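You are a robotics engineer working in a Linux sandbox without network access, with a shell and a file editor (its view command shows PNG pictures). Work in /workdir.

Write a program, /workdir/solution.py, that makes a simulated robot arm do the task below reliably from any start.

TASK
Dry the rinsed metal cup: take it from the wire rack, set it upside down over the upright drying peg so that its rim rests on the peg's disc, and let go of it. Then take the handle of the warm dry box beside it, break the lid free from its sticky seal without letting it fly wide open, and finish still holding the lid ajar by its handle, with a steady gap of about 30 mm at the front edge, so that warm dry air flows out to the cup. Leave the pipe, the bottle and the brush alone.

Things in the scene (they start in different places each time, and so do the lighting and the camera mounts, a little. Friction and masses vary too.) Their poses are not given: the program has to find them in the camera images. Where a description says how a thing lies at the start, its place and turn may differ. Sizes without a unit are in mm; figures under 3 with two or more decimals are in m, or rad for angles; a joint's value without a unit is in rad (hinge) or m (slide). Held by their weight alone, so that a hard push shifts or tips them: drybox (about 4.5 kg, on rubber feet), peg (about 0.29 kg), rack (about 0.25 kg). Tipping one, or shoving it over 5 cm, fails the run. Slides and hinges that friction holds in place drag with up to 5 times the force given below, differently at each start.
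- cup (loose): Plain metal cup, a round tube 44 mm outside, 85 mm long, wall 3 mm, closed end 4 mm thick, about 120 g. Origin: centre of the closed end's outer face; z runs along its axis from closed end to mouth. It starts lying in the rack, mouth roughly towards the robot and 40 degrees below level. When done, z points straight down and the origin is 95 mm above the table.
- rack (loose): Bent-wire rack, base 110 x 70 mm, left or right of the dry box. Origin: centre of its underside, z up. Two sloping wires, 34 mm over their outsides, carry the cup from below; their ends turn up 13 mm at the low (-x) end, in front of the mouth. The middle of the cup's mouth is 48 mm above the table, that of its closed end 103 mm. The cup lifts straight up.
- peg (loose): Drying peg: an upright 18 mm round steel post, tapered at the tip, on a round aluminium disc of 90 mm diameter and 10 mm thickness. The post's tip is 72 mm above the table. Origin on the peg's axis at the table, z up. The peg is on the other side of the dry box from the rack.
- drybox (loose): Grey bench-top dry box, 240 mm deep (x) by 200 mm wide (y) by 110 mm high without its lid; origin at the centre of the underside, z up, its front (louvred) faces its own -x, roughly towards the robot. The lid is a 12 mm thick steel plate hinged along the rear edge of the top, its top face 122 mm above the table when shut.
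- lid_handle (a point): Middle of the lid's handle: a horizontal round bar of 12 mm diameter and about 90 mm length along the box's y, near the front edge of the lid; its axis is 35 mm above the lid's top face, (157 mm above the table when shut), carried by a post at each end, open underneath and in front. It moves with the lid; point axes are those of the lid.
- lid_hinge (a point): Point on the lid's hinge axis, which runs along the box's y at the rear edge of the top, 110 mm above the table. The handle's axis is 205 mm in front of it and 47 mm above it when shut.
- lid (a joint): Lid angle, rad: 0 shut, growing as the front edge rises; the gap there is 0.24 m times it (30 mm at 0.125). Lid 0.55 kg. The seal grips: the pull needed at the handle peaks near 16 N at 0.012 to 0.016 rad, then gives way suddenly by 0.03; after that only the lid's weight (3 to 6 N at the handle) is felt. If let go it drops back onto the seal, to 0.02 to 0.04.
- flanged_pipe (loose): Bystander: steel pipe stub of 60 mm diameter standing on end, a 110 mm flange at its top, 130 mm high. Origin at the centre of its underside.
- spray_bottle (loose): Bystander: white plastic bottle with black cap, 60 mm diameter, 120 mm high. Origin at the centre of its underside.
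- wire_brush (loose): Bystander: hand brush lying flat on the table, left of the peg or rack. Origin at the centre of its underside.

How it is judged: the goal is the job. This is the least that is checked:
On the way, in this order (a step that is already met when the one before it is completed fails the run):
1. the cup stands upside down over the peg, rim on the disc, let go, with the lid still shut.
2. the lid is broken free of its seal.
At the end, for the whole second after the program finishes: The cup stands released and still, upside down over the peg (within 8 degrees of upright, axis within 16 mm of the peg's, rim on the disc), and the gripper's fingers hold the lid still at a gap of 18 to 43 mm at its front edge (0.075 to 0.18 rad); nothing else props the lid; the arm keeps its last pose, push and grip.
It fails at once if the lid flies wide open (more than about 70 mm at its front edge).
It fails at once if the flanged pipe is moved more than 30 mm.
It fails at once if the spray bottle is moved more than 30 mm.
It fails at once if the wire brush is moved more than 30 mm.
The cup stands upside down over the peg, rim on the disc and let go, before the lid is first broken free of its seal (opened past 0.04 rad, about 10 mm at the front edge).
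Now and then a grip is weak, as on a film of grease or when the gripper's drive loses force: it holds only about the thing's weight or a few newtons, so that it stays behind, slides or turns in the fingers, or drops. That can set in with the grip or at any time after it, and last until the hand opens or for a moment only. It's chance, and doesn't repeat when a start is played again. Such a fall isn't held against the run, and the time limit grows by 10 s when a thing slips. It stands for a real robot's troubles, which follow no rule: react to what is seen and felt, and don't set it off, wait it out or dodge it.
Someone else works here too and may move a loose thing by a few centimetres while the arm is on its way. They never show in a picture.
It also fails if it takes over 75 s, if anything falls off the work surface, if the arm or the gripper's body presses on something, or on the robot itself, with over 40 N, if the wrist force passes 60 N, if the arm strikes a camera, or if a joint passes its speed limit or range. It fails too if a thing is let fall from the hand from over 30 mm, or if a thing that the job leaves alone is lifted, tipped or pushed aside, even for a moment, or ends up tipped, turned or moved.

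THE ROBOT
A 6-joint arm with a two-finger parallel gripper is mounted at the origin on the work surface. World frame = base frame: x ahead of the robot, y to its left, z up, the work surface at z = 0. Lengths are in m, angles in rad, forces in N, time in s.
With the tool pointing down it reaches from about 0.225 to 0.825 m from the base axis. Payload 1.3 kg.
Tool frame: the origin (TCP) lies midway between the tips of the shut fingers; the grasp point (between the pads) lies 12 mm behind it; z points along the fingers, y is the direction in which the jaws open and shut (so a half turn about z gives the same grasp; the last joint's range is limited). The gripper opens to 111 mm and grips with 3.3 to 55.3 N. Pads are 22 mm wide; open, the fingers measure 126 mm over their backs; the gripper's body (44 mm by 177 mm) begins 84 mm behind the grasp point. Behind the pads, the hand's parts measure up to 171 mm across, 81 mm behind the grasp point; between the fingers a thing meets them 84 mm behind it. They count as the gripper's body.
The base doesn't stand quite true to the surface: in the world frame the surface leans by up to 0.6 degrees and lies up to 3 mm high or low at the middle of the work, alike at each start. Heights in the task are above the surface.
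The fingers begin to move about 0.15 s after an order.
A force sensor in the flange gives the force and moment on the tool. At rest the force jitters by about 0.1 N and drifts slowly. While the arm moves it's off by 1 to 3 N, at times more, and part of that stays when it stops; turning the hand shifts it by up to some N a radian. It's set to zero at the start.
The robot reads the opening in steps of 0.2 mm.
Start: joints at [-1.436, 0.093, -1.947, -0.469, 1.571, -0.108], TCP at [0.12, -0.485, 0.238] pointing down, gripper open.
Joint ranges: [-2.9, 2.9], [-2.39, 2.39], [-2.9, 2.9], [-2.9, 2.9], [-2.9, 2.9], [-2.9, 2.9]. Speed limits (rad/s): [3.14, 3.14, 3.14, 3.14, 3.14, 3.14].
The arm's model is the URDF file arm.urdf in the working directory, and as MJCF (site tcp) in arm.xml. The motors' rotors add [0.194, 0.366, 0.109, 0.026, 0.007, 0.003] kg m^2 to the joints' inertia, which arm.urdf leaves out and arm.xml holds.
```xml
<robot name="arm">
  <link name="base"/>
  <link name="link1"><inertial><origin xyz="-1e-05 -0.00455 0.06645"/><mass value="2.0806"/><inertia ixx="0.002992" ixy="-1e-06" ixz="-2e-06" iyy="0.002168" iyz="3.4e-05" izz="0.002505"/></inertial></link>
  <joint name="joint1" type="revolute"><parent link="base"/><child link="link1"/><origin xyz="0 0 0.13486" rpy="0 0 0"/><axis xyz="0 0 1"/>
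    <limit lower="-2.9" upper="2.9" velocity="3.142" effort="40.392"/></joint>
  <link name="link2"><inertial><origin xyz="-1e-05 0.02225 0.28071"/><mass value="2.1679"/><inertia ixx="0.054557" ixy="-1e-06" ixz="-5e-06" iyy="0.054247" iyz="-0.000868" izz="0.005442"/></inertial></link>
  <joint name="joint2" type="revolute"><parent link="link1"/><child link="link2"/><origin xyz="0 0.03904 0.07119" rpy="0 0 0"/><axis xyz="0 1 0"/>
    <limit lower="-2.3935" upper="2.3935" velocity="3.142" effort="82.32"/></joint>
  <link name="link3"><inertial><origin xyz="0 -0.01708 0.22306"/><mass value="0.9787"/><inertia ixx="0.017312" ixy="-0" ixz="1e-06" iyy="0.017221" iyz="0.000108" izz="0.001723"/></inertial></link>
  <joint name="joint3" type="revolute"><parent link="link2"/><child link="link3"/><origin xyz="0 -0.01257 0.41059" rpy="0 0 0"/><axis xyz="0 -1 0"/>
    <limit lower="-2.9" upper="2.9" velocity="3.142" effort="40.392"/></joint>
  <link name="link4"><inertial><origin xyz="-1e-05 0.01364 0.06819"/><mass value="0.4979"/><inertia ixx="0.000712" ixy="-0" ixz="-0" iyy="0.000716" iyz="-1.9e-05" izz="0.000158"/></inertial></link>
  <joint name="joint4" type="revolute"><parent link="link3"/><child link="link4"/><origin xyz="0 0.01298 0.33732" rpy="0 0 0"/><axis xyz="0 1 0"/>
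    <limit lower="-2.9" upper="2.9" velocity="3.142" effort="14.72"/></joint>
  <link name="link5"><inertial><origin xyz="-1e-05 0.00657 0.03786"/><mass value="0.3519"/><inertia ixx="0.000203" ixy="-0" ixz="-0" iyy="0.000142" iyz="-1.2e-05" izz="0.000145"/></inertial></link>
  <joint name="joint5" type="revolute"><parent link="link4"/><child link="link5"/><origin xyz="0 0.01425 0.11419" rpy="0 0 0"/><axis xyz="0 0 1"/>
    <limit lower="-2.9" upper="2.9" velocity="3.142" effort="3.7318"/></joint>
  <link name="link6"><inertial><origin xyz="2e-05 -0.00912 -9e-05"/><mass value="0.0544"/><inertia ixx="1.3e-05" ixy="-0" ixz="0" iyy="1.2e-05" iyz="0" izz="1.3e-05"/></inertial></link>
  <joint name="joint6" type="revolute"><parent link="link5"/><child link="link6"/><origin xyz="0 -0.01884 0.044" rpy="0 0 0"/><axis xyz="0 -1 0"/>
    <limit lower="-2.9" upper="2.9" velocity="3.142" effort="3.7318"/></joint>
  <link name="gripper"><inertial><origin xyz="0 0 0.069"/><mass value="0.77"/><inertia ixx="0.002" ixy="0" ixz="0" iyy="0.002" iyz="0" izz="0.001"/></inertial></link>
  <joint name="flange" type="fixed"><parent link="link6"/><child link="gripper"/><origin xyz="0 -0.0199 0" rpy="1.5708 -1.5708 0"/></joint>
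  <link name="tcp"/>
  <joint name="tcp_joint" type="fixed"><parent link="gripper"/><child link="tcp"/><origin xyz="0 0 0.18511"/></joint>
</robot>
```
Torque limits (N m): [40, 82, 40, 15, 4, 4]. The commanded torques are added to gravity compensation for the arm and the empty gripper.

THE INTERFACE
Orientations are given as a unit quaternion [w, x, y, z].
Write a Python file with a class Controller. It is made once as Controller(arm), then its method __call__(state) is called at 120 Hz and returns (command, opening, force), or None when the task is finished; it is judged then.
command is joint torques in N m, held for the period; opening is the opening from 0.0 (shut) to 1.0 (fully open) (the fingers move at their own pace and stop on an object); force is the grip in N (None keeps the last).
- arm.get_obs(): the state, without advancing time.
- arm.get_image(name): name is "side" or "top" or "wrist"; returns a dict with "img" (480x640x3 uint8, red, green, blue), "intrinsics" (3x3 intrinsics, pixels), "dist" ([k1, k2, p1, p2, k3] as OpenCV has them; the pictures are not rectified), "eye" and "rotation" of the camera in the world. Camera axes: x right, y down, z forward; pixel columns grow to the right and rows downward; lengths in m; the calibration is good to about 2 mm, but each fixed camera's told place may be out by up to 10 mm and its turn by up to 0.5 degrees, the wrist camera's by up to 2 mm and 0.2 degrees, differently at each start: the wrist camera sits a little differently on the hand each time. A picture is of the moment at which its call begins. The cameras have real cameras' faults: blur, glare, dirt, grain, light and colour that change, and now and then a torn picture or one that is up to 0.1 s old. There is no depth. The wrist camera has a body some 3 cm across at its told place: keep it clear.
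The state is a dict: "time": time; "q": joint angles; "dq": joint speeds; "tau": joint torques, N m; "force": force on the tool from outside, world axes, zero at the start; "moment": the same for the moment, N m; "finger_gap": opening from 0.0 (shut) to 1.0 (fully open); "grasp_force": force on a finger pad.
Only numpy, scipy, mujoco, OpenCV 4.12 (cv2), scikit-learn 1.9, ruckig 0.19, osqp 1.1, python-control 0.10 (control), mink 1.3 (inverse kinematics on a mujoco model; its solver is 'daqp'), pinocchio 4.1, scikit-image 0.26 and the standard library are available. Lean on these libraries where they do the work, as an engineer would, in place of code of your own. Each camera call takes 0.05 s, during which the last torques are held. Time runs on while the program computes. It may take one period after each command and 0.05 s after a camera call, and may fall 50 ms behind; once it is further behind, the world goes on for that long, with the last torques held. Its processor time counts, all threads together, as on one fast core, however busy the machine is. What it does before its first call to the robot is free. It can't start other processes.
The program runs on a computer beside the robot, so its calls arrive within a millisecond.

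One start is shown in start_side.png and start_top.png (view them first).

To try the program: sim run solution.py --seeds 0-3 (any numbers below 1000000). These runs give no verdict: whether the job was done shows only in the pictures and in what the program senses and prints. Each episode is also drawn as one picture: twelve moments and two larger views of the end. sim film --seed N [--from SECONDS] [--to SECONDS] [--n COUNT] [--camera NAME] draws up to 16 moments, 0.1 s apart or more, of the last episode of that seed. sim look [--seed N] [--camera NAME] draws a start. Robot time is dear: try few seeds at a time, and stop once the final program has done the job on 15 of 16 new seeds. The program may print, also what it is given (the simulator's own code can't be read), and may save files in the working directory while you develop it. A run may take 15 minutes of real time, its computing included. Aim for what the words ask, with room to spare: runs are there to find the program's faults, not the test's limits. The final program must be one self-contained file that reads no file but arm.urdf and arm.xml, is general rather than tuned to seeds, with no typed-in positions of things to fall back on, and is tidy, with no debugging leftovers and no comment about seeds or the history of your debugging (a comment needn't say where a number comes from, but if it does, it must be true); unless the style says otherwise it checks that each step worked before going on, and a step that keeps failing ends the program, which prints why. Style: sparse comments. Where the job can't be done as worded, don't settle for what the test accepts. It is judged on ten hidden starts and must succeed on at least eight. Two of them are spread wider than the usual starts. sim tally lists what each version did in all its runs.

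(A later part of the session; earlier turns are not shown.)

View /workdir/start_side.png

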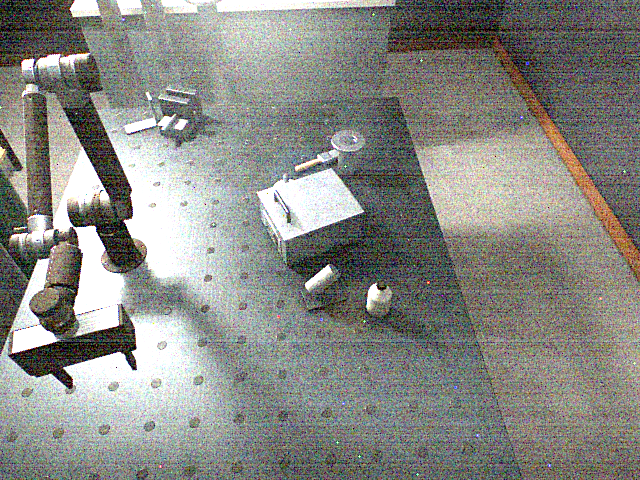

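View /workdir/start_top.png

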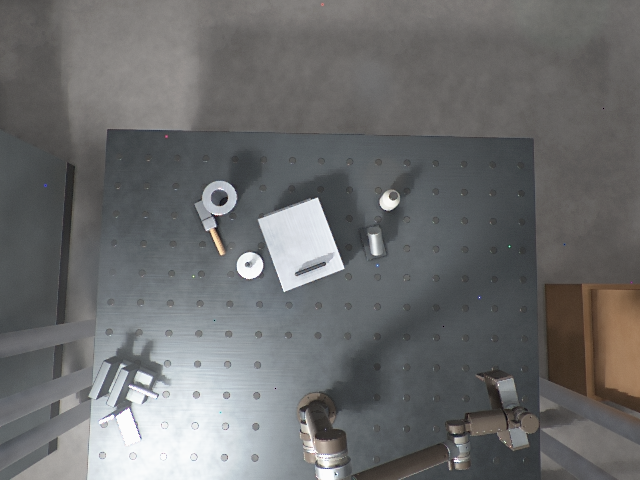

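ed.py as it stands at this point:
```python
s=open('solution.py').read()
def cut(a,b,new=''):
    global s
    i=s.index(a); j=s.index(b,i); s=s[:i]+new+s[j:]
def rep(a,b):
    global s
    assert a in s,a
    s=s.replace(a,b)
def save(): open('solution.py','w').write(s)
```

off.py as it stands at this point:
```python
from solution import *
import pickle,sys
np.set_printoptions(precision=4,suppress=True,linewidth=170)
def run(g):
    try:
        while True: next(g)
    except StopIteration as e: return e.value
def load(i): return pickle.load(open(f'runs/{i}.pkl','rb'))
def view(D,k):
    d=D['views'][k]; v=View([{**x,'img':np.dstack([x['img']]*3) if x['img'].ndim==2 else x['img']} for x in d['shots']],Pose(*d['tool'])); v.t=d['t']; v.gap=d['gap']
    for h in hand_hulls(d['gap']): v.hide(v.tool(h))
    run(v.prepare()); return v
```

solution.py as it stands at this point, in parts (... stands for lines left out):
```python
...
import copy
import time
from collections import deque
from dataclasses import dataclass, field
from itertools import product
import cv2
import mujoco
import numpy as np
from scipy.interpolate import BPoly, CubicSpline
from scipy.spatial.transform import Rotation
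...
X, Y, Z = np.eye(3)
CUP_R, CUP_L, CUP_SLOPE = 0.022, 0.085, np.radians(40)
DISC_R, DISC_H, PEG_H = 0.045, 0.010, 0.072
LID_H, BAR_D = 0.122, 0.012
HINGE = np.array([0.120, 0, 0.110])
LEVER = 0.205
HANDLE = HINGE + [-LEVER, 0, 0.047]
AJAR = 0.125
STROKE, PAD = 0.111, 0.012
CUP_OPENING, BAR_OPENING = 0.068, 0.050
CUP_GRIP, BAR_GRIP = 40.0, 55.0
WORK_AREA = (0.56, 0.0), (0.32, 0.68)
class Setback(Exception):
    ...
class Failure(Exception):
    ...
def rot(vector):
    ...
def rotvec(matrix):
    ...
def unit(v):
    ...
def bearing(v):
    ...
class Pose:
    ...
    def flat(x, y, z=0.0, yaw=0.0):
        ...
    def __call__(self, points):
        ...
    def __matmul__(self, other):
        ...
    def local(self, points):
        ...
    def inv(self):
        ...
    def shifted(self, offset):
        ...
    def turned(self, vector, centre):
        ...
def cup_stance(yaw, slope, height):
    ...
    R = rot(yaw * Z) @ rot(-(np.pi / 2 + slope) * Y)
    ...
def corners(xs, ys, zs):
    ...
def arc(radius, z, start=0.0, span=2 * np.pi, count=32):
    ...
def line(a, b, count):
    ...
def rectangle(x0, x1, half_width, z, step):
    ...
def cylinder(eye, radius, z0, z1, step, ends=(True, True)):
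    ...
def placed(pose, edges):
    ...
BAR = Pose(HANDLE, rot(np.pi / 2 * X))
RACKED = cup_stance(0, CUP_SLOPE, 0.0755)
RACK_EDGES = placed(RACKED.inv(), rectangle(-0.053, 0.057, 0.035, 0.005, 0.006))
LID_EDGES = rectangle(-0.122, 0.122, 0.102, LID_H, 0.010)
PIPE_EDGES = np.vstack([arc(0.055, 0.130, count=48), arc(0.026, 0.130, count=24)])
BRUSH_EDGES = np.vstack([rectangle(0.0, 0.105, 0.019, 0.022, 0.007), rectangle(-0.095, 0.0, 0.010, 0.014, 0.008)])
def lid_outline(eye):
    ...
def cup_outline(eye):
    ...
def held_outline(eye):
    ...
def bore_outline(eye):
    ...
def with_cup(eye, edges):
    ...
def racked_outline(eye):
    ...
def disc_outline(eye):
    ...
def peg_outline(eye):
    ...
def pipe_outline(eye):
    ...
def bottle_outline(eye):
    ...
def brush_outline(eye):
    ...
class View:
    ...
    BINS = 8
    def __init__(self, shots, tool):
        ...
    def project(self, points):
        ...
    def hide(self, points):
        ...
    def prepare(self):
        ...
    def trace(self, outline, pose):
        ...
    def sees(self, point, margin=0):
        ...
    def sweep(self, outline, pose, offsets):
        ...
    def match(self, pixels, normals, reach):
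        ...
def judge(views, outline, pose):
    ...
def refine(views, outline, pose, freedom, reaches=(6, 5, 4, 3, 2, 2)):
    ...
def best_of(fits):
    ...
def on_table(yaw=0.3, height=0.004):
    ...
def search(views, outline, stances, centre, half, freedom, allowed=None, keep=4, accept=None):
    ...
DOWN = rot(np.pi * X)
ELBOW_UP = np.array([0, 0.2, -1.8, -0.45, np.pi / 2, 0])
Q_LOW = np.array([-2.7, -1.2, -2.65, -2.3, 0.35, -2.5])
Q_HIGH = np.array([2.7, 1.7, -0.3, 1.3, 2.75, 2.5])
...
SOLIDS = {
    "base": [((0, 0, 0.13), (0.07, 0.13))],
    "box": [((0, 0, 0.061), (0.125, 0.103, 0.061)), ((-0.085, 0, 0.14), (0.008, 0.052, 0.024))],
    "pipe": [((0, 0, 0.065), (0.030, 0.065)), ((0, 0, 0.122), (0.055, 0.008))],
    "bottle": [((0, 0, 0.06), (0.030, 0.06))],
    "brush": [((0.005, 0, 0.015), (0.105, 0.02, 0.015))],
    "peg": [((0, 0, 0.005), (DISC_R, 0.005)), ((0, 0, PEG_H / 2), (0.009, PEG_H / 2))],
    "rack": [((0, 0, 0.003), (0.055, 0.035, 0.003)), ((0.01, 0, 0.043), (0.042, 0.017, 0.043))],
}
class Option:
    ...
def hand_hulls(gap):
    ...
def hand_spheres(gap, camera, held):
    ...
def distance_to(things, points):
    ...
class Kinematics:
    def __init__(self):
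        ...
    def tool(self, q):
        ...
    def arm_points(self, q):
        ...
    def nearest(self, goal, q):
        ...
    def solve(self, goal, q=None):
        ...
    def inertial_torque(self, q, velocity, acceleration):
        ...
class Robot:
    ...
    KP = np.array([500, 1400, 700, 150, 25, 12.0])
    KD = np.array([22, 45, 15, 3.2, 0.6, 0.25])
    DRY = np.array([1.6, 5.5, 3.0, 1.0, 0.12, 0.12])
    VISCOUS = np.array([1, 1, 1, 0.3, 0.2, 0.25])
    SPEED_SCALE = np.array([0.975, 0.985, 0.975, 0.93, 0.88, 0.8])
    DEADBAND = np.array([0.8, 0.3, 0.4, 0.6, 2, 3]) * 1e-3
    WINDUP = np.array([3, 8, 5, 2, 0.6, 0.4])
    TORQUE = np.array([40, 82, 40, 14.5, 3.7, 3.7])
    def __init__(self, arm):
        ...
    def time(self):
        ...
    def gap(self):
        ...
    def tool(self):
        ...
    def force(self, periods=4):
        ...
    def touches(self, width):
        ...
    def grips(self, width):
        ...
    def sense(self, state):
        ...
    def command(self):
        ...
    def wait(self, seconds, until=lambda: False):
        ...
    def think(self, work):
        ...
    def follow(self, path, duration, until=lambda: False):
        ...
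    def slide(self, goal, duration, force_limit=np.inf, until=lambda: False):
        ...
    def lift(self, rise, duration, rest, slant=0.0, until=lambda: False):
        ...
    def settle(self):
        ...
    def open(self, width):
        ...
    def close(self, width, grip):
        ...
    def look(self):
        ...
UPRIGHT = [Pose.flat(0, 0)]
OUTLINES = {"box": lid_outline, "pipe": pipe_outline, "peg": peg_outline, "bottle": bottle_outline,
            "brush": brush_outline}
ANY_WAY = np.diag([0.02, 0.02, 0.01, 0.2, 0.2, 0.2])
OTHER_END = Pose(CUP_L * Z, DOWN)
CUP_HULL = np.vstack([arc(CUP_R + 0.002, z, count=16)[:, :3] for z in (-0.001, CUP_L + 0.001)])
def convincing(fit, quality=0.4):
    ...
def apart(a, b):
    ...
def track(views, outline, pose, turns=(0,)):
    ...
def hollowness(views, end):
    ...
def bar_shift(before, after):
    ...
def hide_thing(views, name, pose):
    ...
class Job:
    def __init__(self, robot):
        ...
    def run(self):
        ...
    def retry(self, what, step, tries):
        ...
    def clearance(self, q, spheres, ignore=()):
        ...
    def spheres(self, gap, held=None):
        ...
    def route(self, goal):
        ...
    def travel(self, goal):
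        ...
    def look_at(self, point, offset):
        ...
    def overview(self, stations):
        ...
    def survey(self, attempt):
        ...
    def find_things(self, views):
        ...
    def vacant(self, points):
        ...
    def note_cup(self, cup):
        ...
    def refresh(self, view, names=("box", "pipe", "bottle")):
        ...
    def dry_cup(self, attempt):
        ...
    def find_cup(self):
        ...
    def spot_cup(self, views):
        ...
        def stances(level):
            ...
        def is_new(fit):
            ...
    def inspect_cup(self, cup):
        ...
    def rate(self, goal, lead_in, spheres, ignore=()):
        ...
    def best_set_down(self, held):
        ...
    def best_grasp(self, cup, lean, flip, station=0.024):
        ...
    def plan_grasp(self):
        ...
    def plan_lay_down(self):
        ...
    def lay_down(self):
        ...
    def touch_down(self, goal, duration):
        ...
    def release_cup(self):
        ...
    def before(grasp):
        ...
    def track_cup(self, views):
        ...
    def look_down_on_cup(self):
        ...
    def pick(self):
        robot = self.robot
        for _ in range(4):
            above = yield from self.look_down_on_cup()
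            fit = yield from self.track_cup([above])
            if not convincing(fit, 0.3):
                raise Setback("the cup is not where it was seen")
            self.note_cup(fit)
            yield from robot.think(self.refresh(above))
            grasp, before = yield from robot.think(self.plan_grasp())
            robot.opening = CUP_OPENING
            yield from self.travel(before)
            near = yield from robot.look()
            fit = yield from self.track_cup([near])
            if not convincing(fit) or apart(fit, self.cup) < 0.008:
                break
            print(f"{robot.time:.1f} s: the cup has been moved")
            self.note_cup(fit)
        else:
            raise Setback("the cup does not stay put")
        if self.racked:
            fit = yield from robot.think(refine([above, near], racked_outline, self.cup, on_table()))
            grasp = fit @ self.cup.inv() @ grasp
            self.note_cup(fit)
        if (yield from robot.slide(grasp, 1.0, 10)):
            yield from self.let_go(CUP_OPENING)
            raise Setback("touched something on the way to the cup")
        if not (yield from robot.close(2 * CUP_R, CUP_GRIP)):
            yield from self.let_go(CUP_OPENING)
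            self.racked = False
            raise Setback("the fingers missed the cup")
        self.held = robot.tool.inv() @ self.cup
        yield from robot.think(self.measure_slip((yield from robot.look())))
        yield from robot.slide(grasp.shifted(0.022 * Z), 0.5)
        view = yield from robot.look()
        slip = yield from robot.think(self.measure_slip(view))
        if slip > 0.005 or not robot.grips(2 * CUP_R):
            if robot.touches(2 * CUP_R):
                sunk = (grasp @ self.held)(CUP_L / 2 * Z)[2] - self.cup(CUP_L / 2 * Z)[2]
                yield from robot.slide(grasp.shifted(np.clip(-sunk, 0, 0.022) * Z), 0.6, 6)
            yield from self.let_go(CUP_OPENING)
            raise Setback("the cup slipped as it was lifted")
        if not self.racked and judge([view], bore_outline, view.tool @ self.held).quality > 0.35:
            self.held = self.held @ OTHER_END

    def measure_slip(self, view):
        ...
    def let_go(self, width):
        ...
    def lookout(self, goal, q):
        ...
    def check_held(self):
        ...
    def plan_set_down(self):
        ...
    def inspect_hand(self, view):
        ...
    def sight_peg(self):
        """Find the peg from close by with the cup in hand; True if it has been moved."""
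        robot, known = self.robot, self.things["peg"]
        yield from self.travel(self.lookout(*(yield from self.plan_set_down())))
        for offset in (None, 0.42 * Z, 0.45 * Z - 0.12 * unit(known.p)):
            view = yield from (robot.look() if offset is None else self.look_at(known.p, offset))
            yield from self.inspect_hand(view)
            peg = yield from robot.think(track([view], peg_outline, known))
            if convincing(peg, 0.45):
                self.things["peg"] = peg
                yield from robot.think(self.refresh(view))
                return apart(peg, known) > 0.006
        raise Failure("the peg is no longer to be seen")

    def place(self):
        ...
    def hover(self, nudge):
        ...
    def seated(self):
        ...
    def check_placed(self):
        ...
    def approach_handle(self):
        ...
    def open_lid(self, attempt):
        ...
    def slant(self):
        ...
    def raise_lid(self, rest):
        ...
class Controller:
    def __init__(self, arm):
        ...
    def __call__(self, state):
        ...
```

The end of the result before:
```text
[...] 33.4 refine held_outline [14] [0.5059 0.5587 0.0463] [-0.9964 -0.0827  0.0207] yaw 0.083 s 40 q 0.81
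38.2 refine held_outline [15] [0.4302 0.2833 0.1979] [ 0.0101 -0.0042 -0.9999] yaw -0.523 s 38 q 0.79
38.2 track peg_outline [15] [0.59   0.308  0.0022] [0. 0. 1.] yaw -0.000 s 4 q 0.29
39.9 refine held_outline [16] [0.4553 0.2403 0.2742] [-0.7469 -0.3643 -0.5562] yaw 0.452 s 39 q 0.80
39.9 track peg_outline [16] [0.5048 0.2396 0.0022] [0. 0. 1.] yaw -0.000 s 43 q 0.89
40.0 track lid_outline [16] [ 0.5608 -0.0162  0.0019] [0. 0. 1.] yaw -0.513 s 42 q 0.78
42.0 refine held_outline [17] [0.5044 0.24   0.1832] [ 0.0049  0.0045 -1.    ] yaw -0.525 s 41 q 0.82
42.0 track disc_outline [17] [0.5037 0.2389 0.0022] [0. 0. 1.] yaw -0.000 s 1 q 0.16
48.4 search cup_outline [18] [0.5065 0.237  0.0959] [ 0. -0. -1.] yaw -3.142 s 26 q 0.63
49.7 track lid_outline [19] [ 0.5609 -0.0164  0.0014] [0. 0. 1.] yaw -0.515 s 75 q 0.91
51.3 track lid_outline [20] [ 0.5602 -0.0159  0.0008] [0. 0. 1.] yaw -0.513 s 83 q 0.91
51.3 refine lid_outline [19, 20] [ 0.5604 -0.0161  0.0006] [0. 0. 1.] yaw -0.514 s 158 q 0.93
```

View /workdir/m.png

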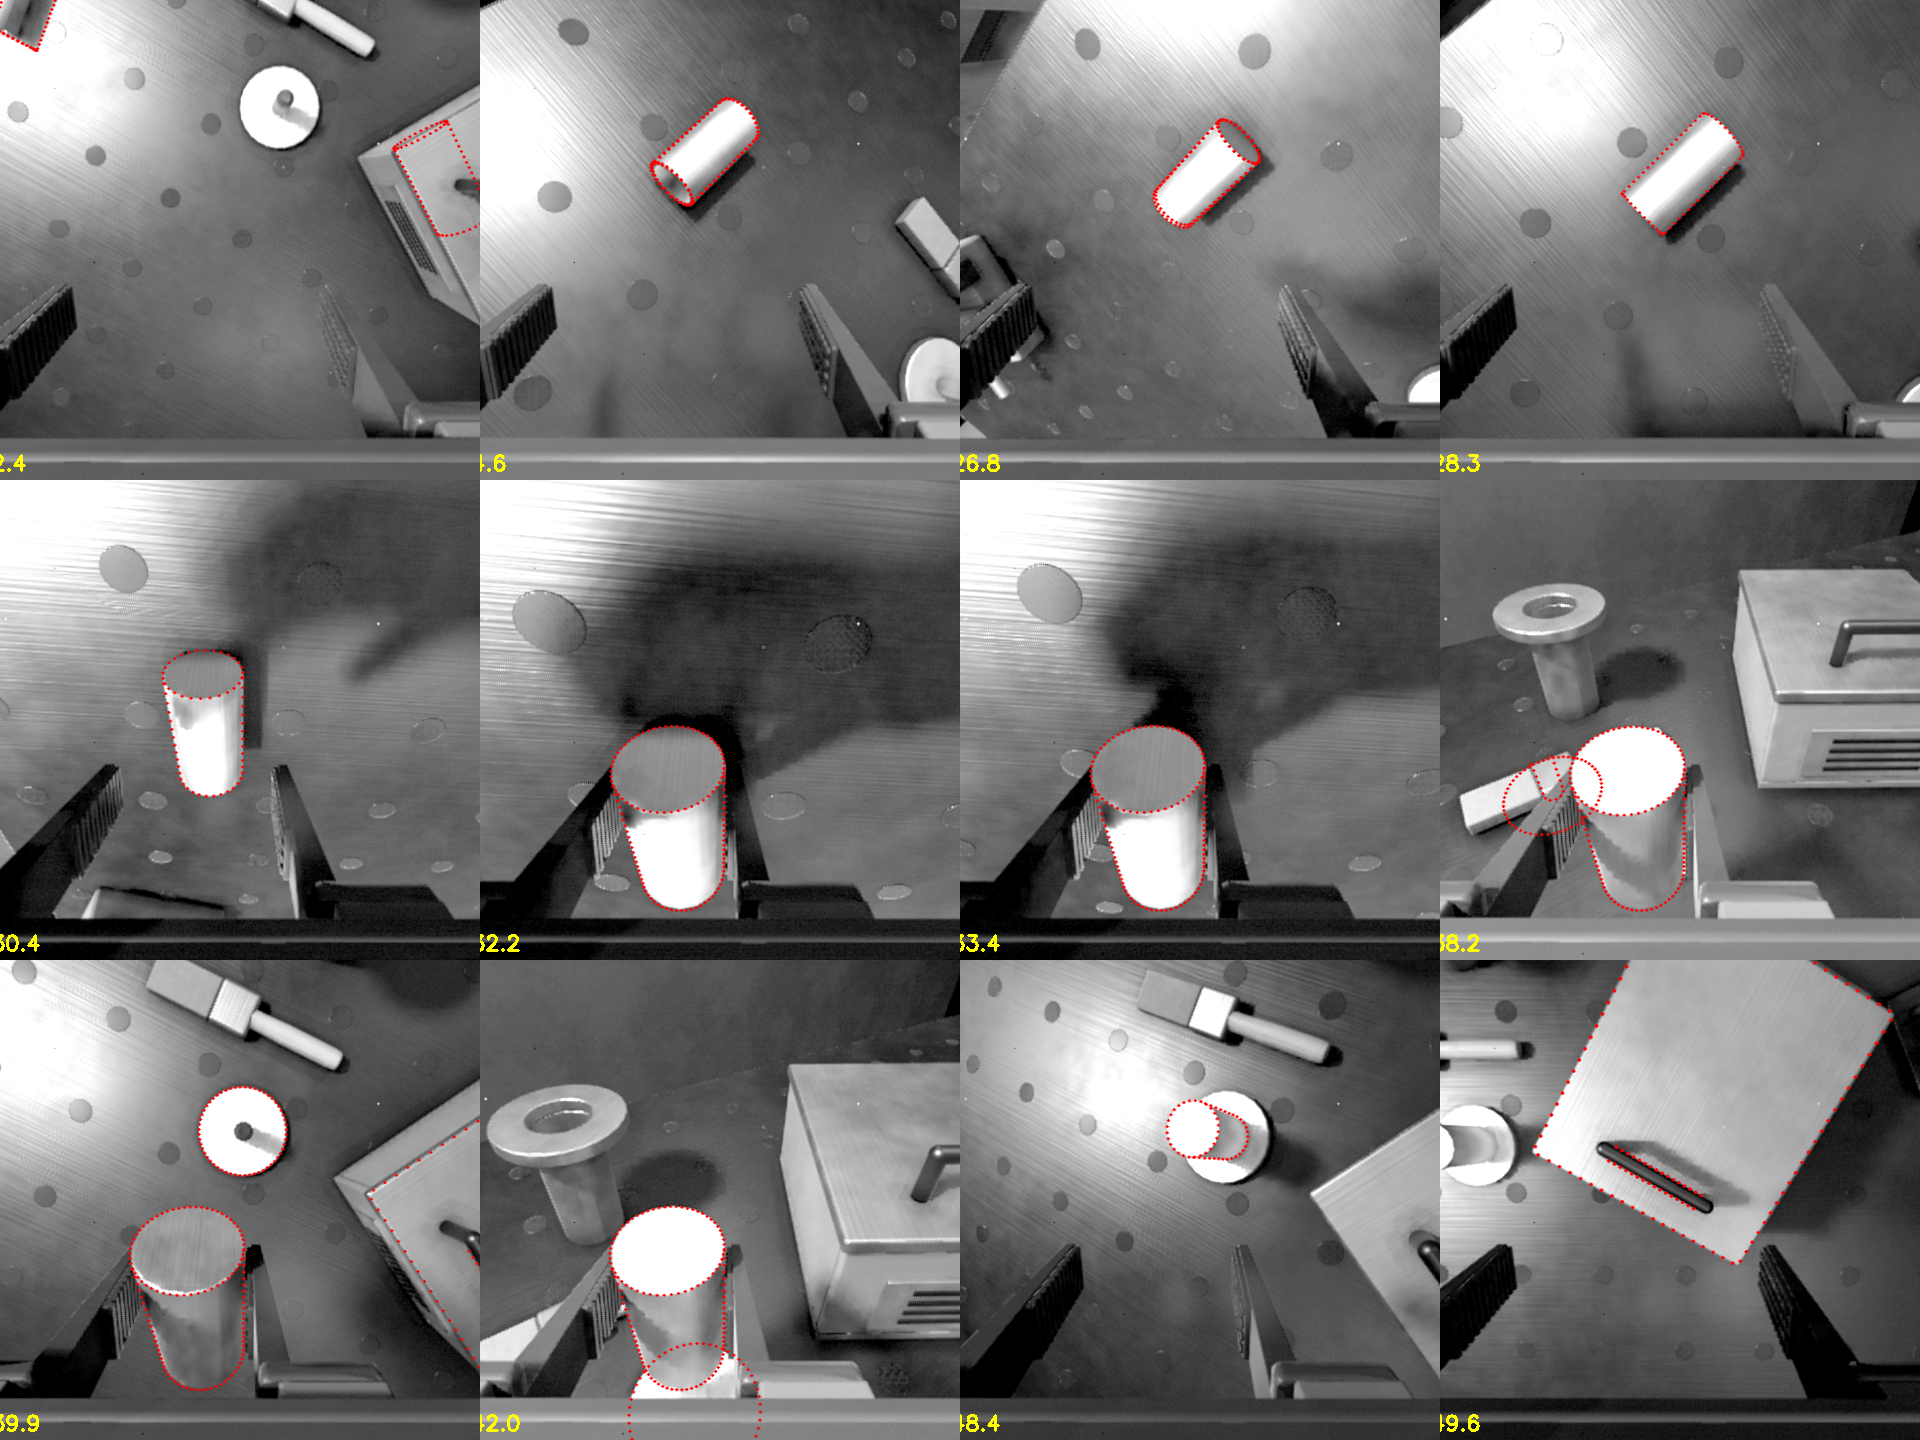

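```bash
cd /workdir; python - <<'E'
from ed import *
rep("yield from robot.think(self.refresh(above))",'yield from robot.think(self.refresh(above, ("box", "pipe", "bottle", "peg")))')
rep('''        yield from self.travel(self.lookout(*(yield from self.plan_set_down())))
        for offset in (None, 0.42 * Z, 0.45 * Z - 0.12 * unit(known.p)):
''','''        offsets = [0.4 * Z, 0.42 * Z - 0.12 * unit(known.p)]
        if self.held.R[2, 2] > np.cos(0.9):
            yield from self.travel(self.lookout(*(yield from self.plan_set_down())))
            offsets.insert(0, None)
        for offset in offsets:
''')
save()
E
cat > stress.py <<'E'
from off import *
import collections
rng=np.random.default_rng(int(sys.argv[1]));U=rng.uniform
class R_(Robot):
    def __init__(s):
        s.kin=Kinematics(); s.opening=STROKE; s.camera=Pose(np.array([.0801,.0211,-.166]),np.array([[0,-.9604,-.2787],[1,0,0],[0,-.2787,.9604]])); s.vmax=0
    gap=property(lambda s:s.opening); tool=property(lambda s:s.kin.tool(s.target))
    def follow(s,path,T,until=None):
        u=np.linspace(0,1,80); w=u**3*(10-15*u+6*u*u); s.vmax=max(s.vmax,np.abs(np.diff(path(w),axis=0)).max()*79/T)
        sp=J.spheres(s.opening,J.held); s.c=min(s.c,min(J.clearance(q,sp,('peg',) if J.held else ()) for q in path(u))); s.target=path(1.); yield
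    def look(s): yield
fails=collections.Counter();C=[];leans=[]
for n in range(150):
    while True:
        box=Pose.flat(U(.46,.66),U(-.16,.16),0,U(-.8,.8)); sd=rng.choice([-1,1]); T={'box':box}
        def put(name,p,pts,m):
            ok=distance_to(T,np.vstack([p(pts)+z*Z for z in (0.005,.06,.12)])).min()>m; T[name]=p; return ok and np.linalg.norm(p.p)<(.81 if name in('rack','peg') else 2)
        if put('rack',Pose.flat(U(.37,.70),sd*U(.12,.46),0,U(-.85,.85)),rectangle(-.055,.055,.035,0,.01)[:,:3],.025) and put('peg',Pose.flat(U(.35,.70),-sd*U(.12,.46)),arc(.045,0)[:,:3],.025) and put('pipe',Pose.flat(U(.55,.75),U(.25,.48)),arc(.055,0)[:,:3],.015) and put('bottle',Pose.flat(U(.55,.72),-U(.24,.48)),arc(.03,0)[:,:3],.02): break
    r=R_();J=Job(r);J.things=T;J.cup=T['rack']@RACKED;r.c=1;r.target=r.kin.solve(Pose(np.array([.45,.24,.39]),DOWN));st='above'
    def aim(p):
        c=(r.tool@r.camera).local(p); u=c[:2]/c[2]*391+[320,240]
        if abs(u[0]-320)>150 or abs(u[1]-170)>90: fails['aim '+st]+=1; print('aim',st,u,p)
    try:
        run(J.look_down_on_cup()); aim(J.cup.p); st='grasp'; g,q=run(J.plan_grasp()); r.opening=CUP_OPENING; st='tograsp'; run(J.travel(q))
        cg=J.clearance(r.kin.solve(g,q),J.spheres(CUP_OPENING),('rack',))
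        r.target=r.kin.nearest(g.shifted(.022*Z),q); J.held=g.inv()@J.cup; r.opening=.044; st='lookout'; leans.append(round(np.degrees(np.arccos(J.held.R[2,2]))*-np.sign(J.held.R[0,2])))
        run(J.travel(J.lookout(*run(J.plan_set_down())))); st='hover'; g=run(J.hover(0))
        cp=J.clearance(r.kin.solve(g,r.target),J.spheres(CUP_OPENING),('peg',)); J.held=None; r.opening=CUP_OPENING
        r.target=r.kin.nearest(J.before(g),r.target); st='check'
        o=unit((T['peg'].p-box.p)); run(J.look_at(T['peg'].p+.06*Z,.32*Z-.13*o)); aim(T['peg'].p+.06*Z); st='lid'
        run(J.look_at(box(HANDLE+.04*X),.3*Z)); aim(box(HANDLE+.04*X))
        grips=[Pose(HANDLE-.017*Z,rot(-.06*Y)@rot(s*np.pi/2*Z)@DOWN) for s in(-1,1)]; gr=box@max(grips,key=lambda g:(box@g).R[:,0]@box(HANDLE))
        q=r.kin.solve(gr.shifted(.06*Z)); assert q is not None and r.kin.solve(gr,q) is not None; r.opening=.05; run(J.travel(q))
        C.append((cg,cp,r.c,r.vmax))
    except (Setback,Failure,AssertionError) as e: fails[st]+=1; print(st,e,box.p,T['rack'].p,bearing(T['rack'].R[:,0]),T['peg'].p)
print(fails,collections.Counter(leans));print(np.percentile(C,[0,2,10,50,100],axis=0))
E
export OPENBLAS_NUM_THREADS=1; (python stress.py 1 > s1.txt & python stress.py 2 > s2.txt & wait); cat s1.txt s2.txt
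```

```text
Counter() Counter({40: 70, 32: 56, 47: 7, 25: 7, -40: 4, 17: 3, -47: 2, 10: 1})
[[ 0.0115  0.0255 -0.0139  1.6303]
 [ 0.0176  0.0293 -0.0133  1.6303]
 [ 0.0315  0.0318 -0.0128  1.6303]
 [ 0.0595  0.0633 -0.0121  1.6312]
 [ 0.2094  0.1646 -0.0106  1.6601]]
Counter() Counter({40: 78, 32: 52, 25: 6, 17: 4, 47: 4, -40: 2, -62: 1, 10: 1, 62: 1, 55: 1})
[[ 0.0157  0.0269 -0.0141  1.6303]
 [ 0.024   0.029  -0.0136  1.6303]
 [ 0.0356  0.0311 -0.0132  1.6303]
 [ 0.0683  0.0568 -0.0119  1.6315]
 [ 0.2164  0.1639 -0.0106  1.6601]]
```

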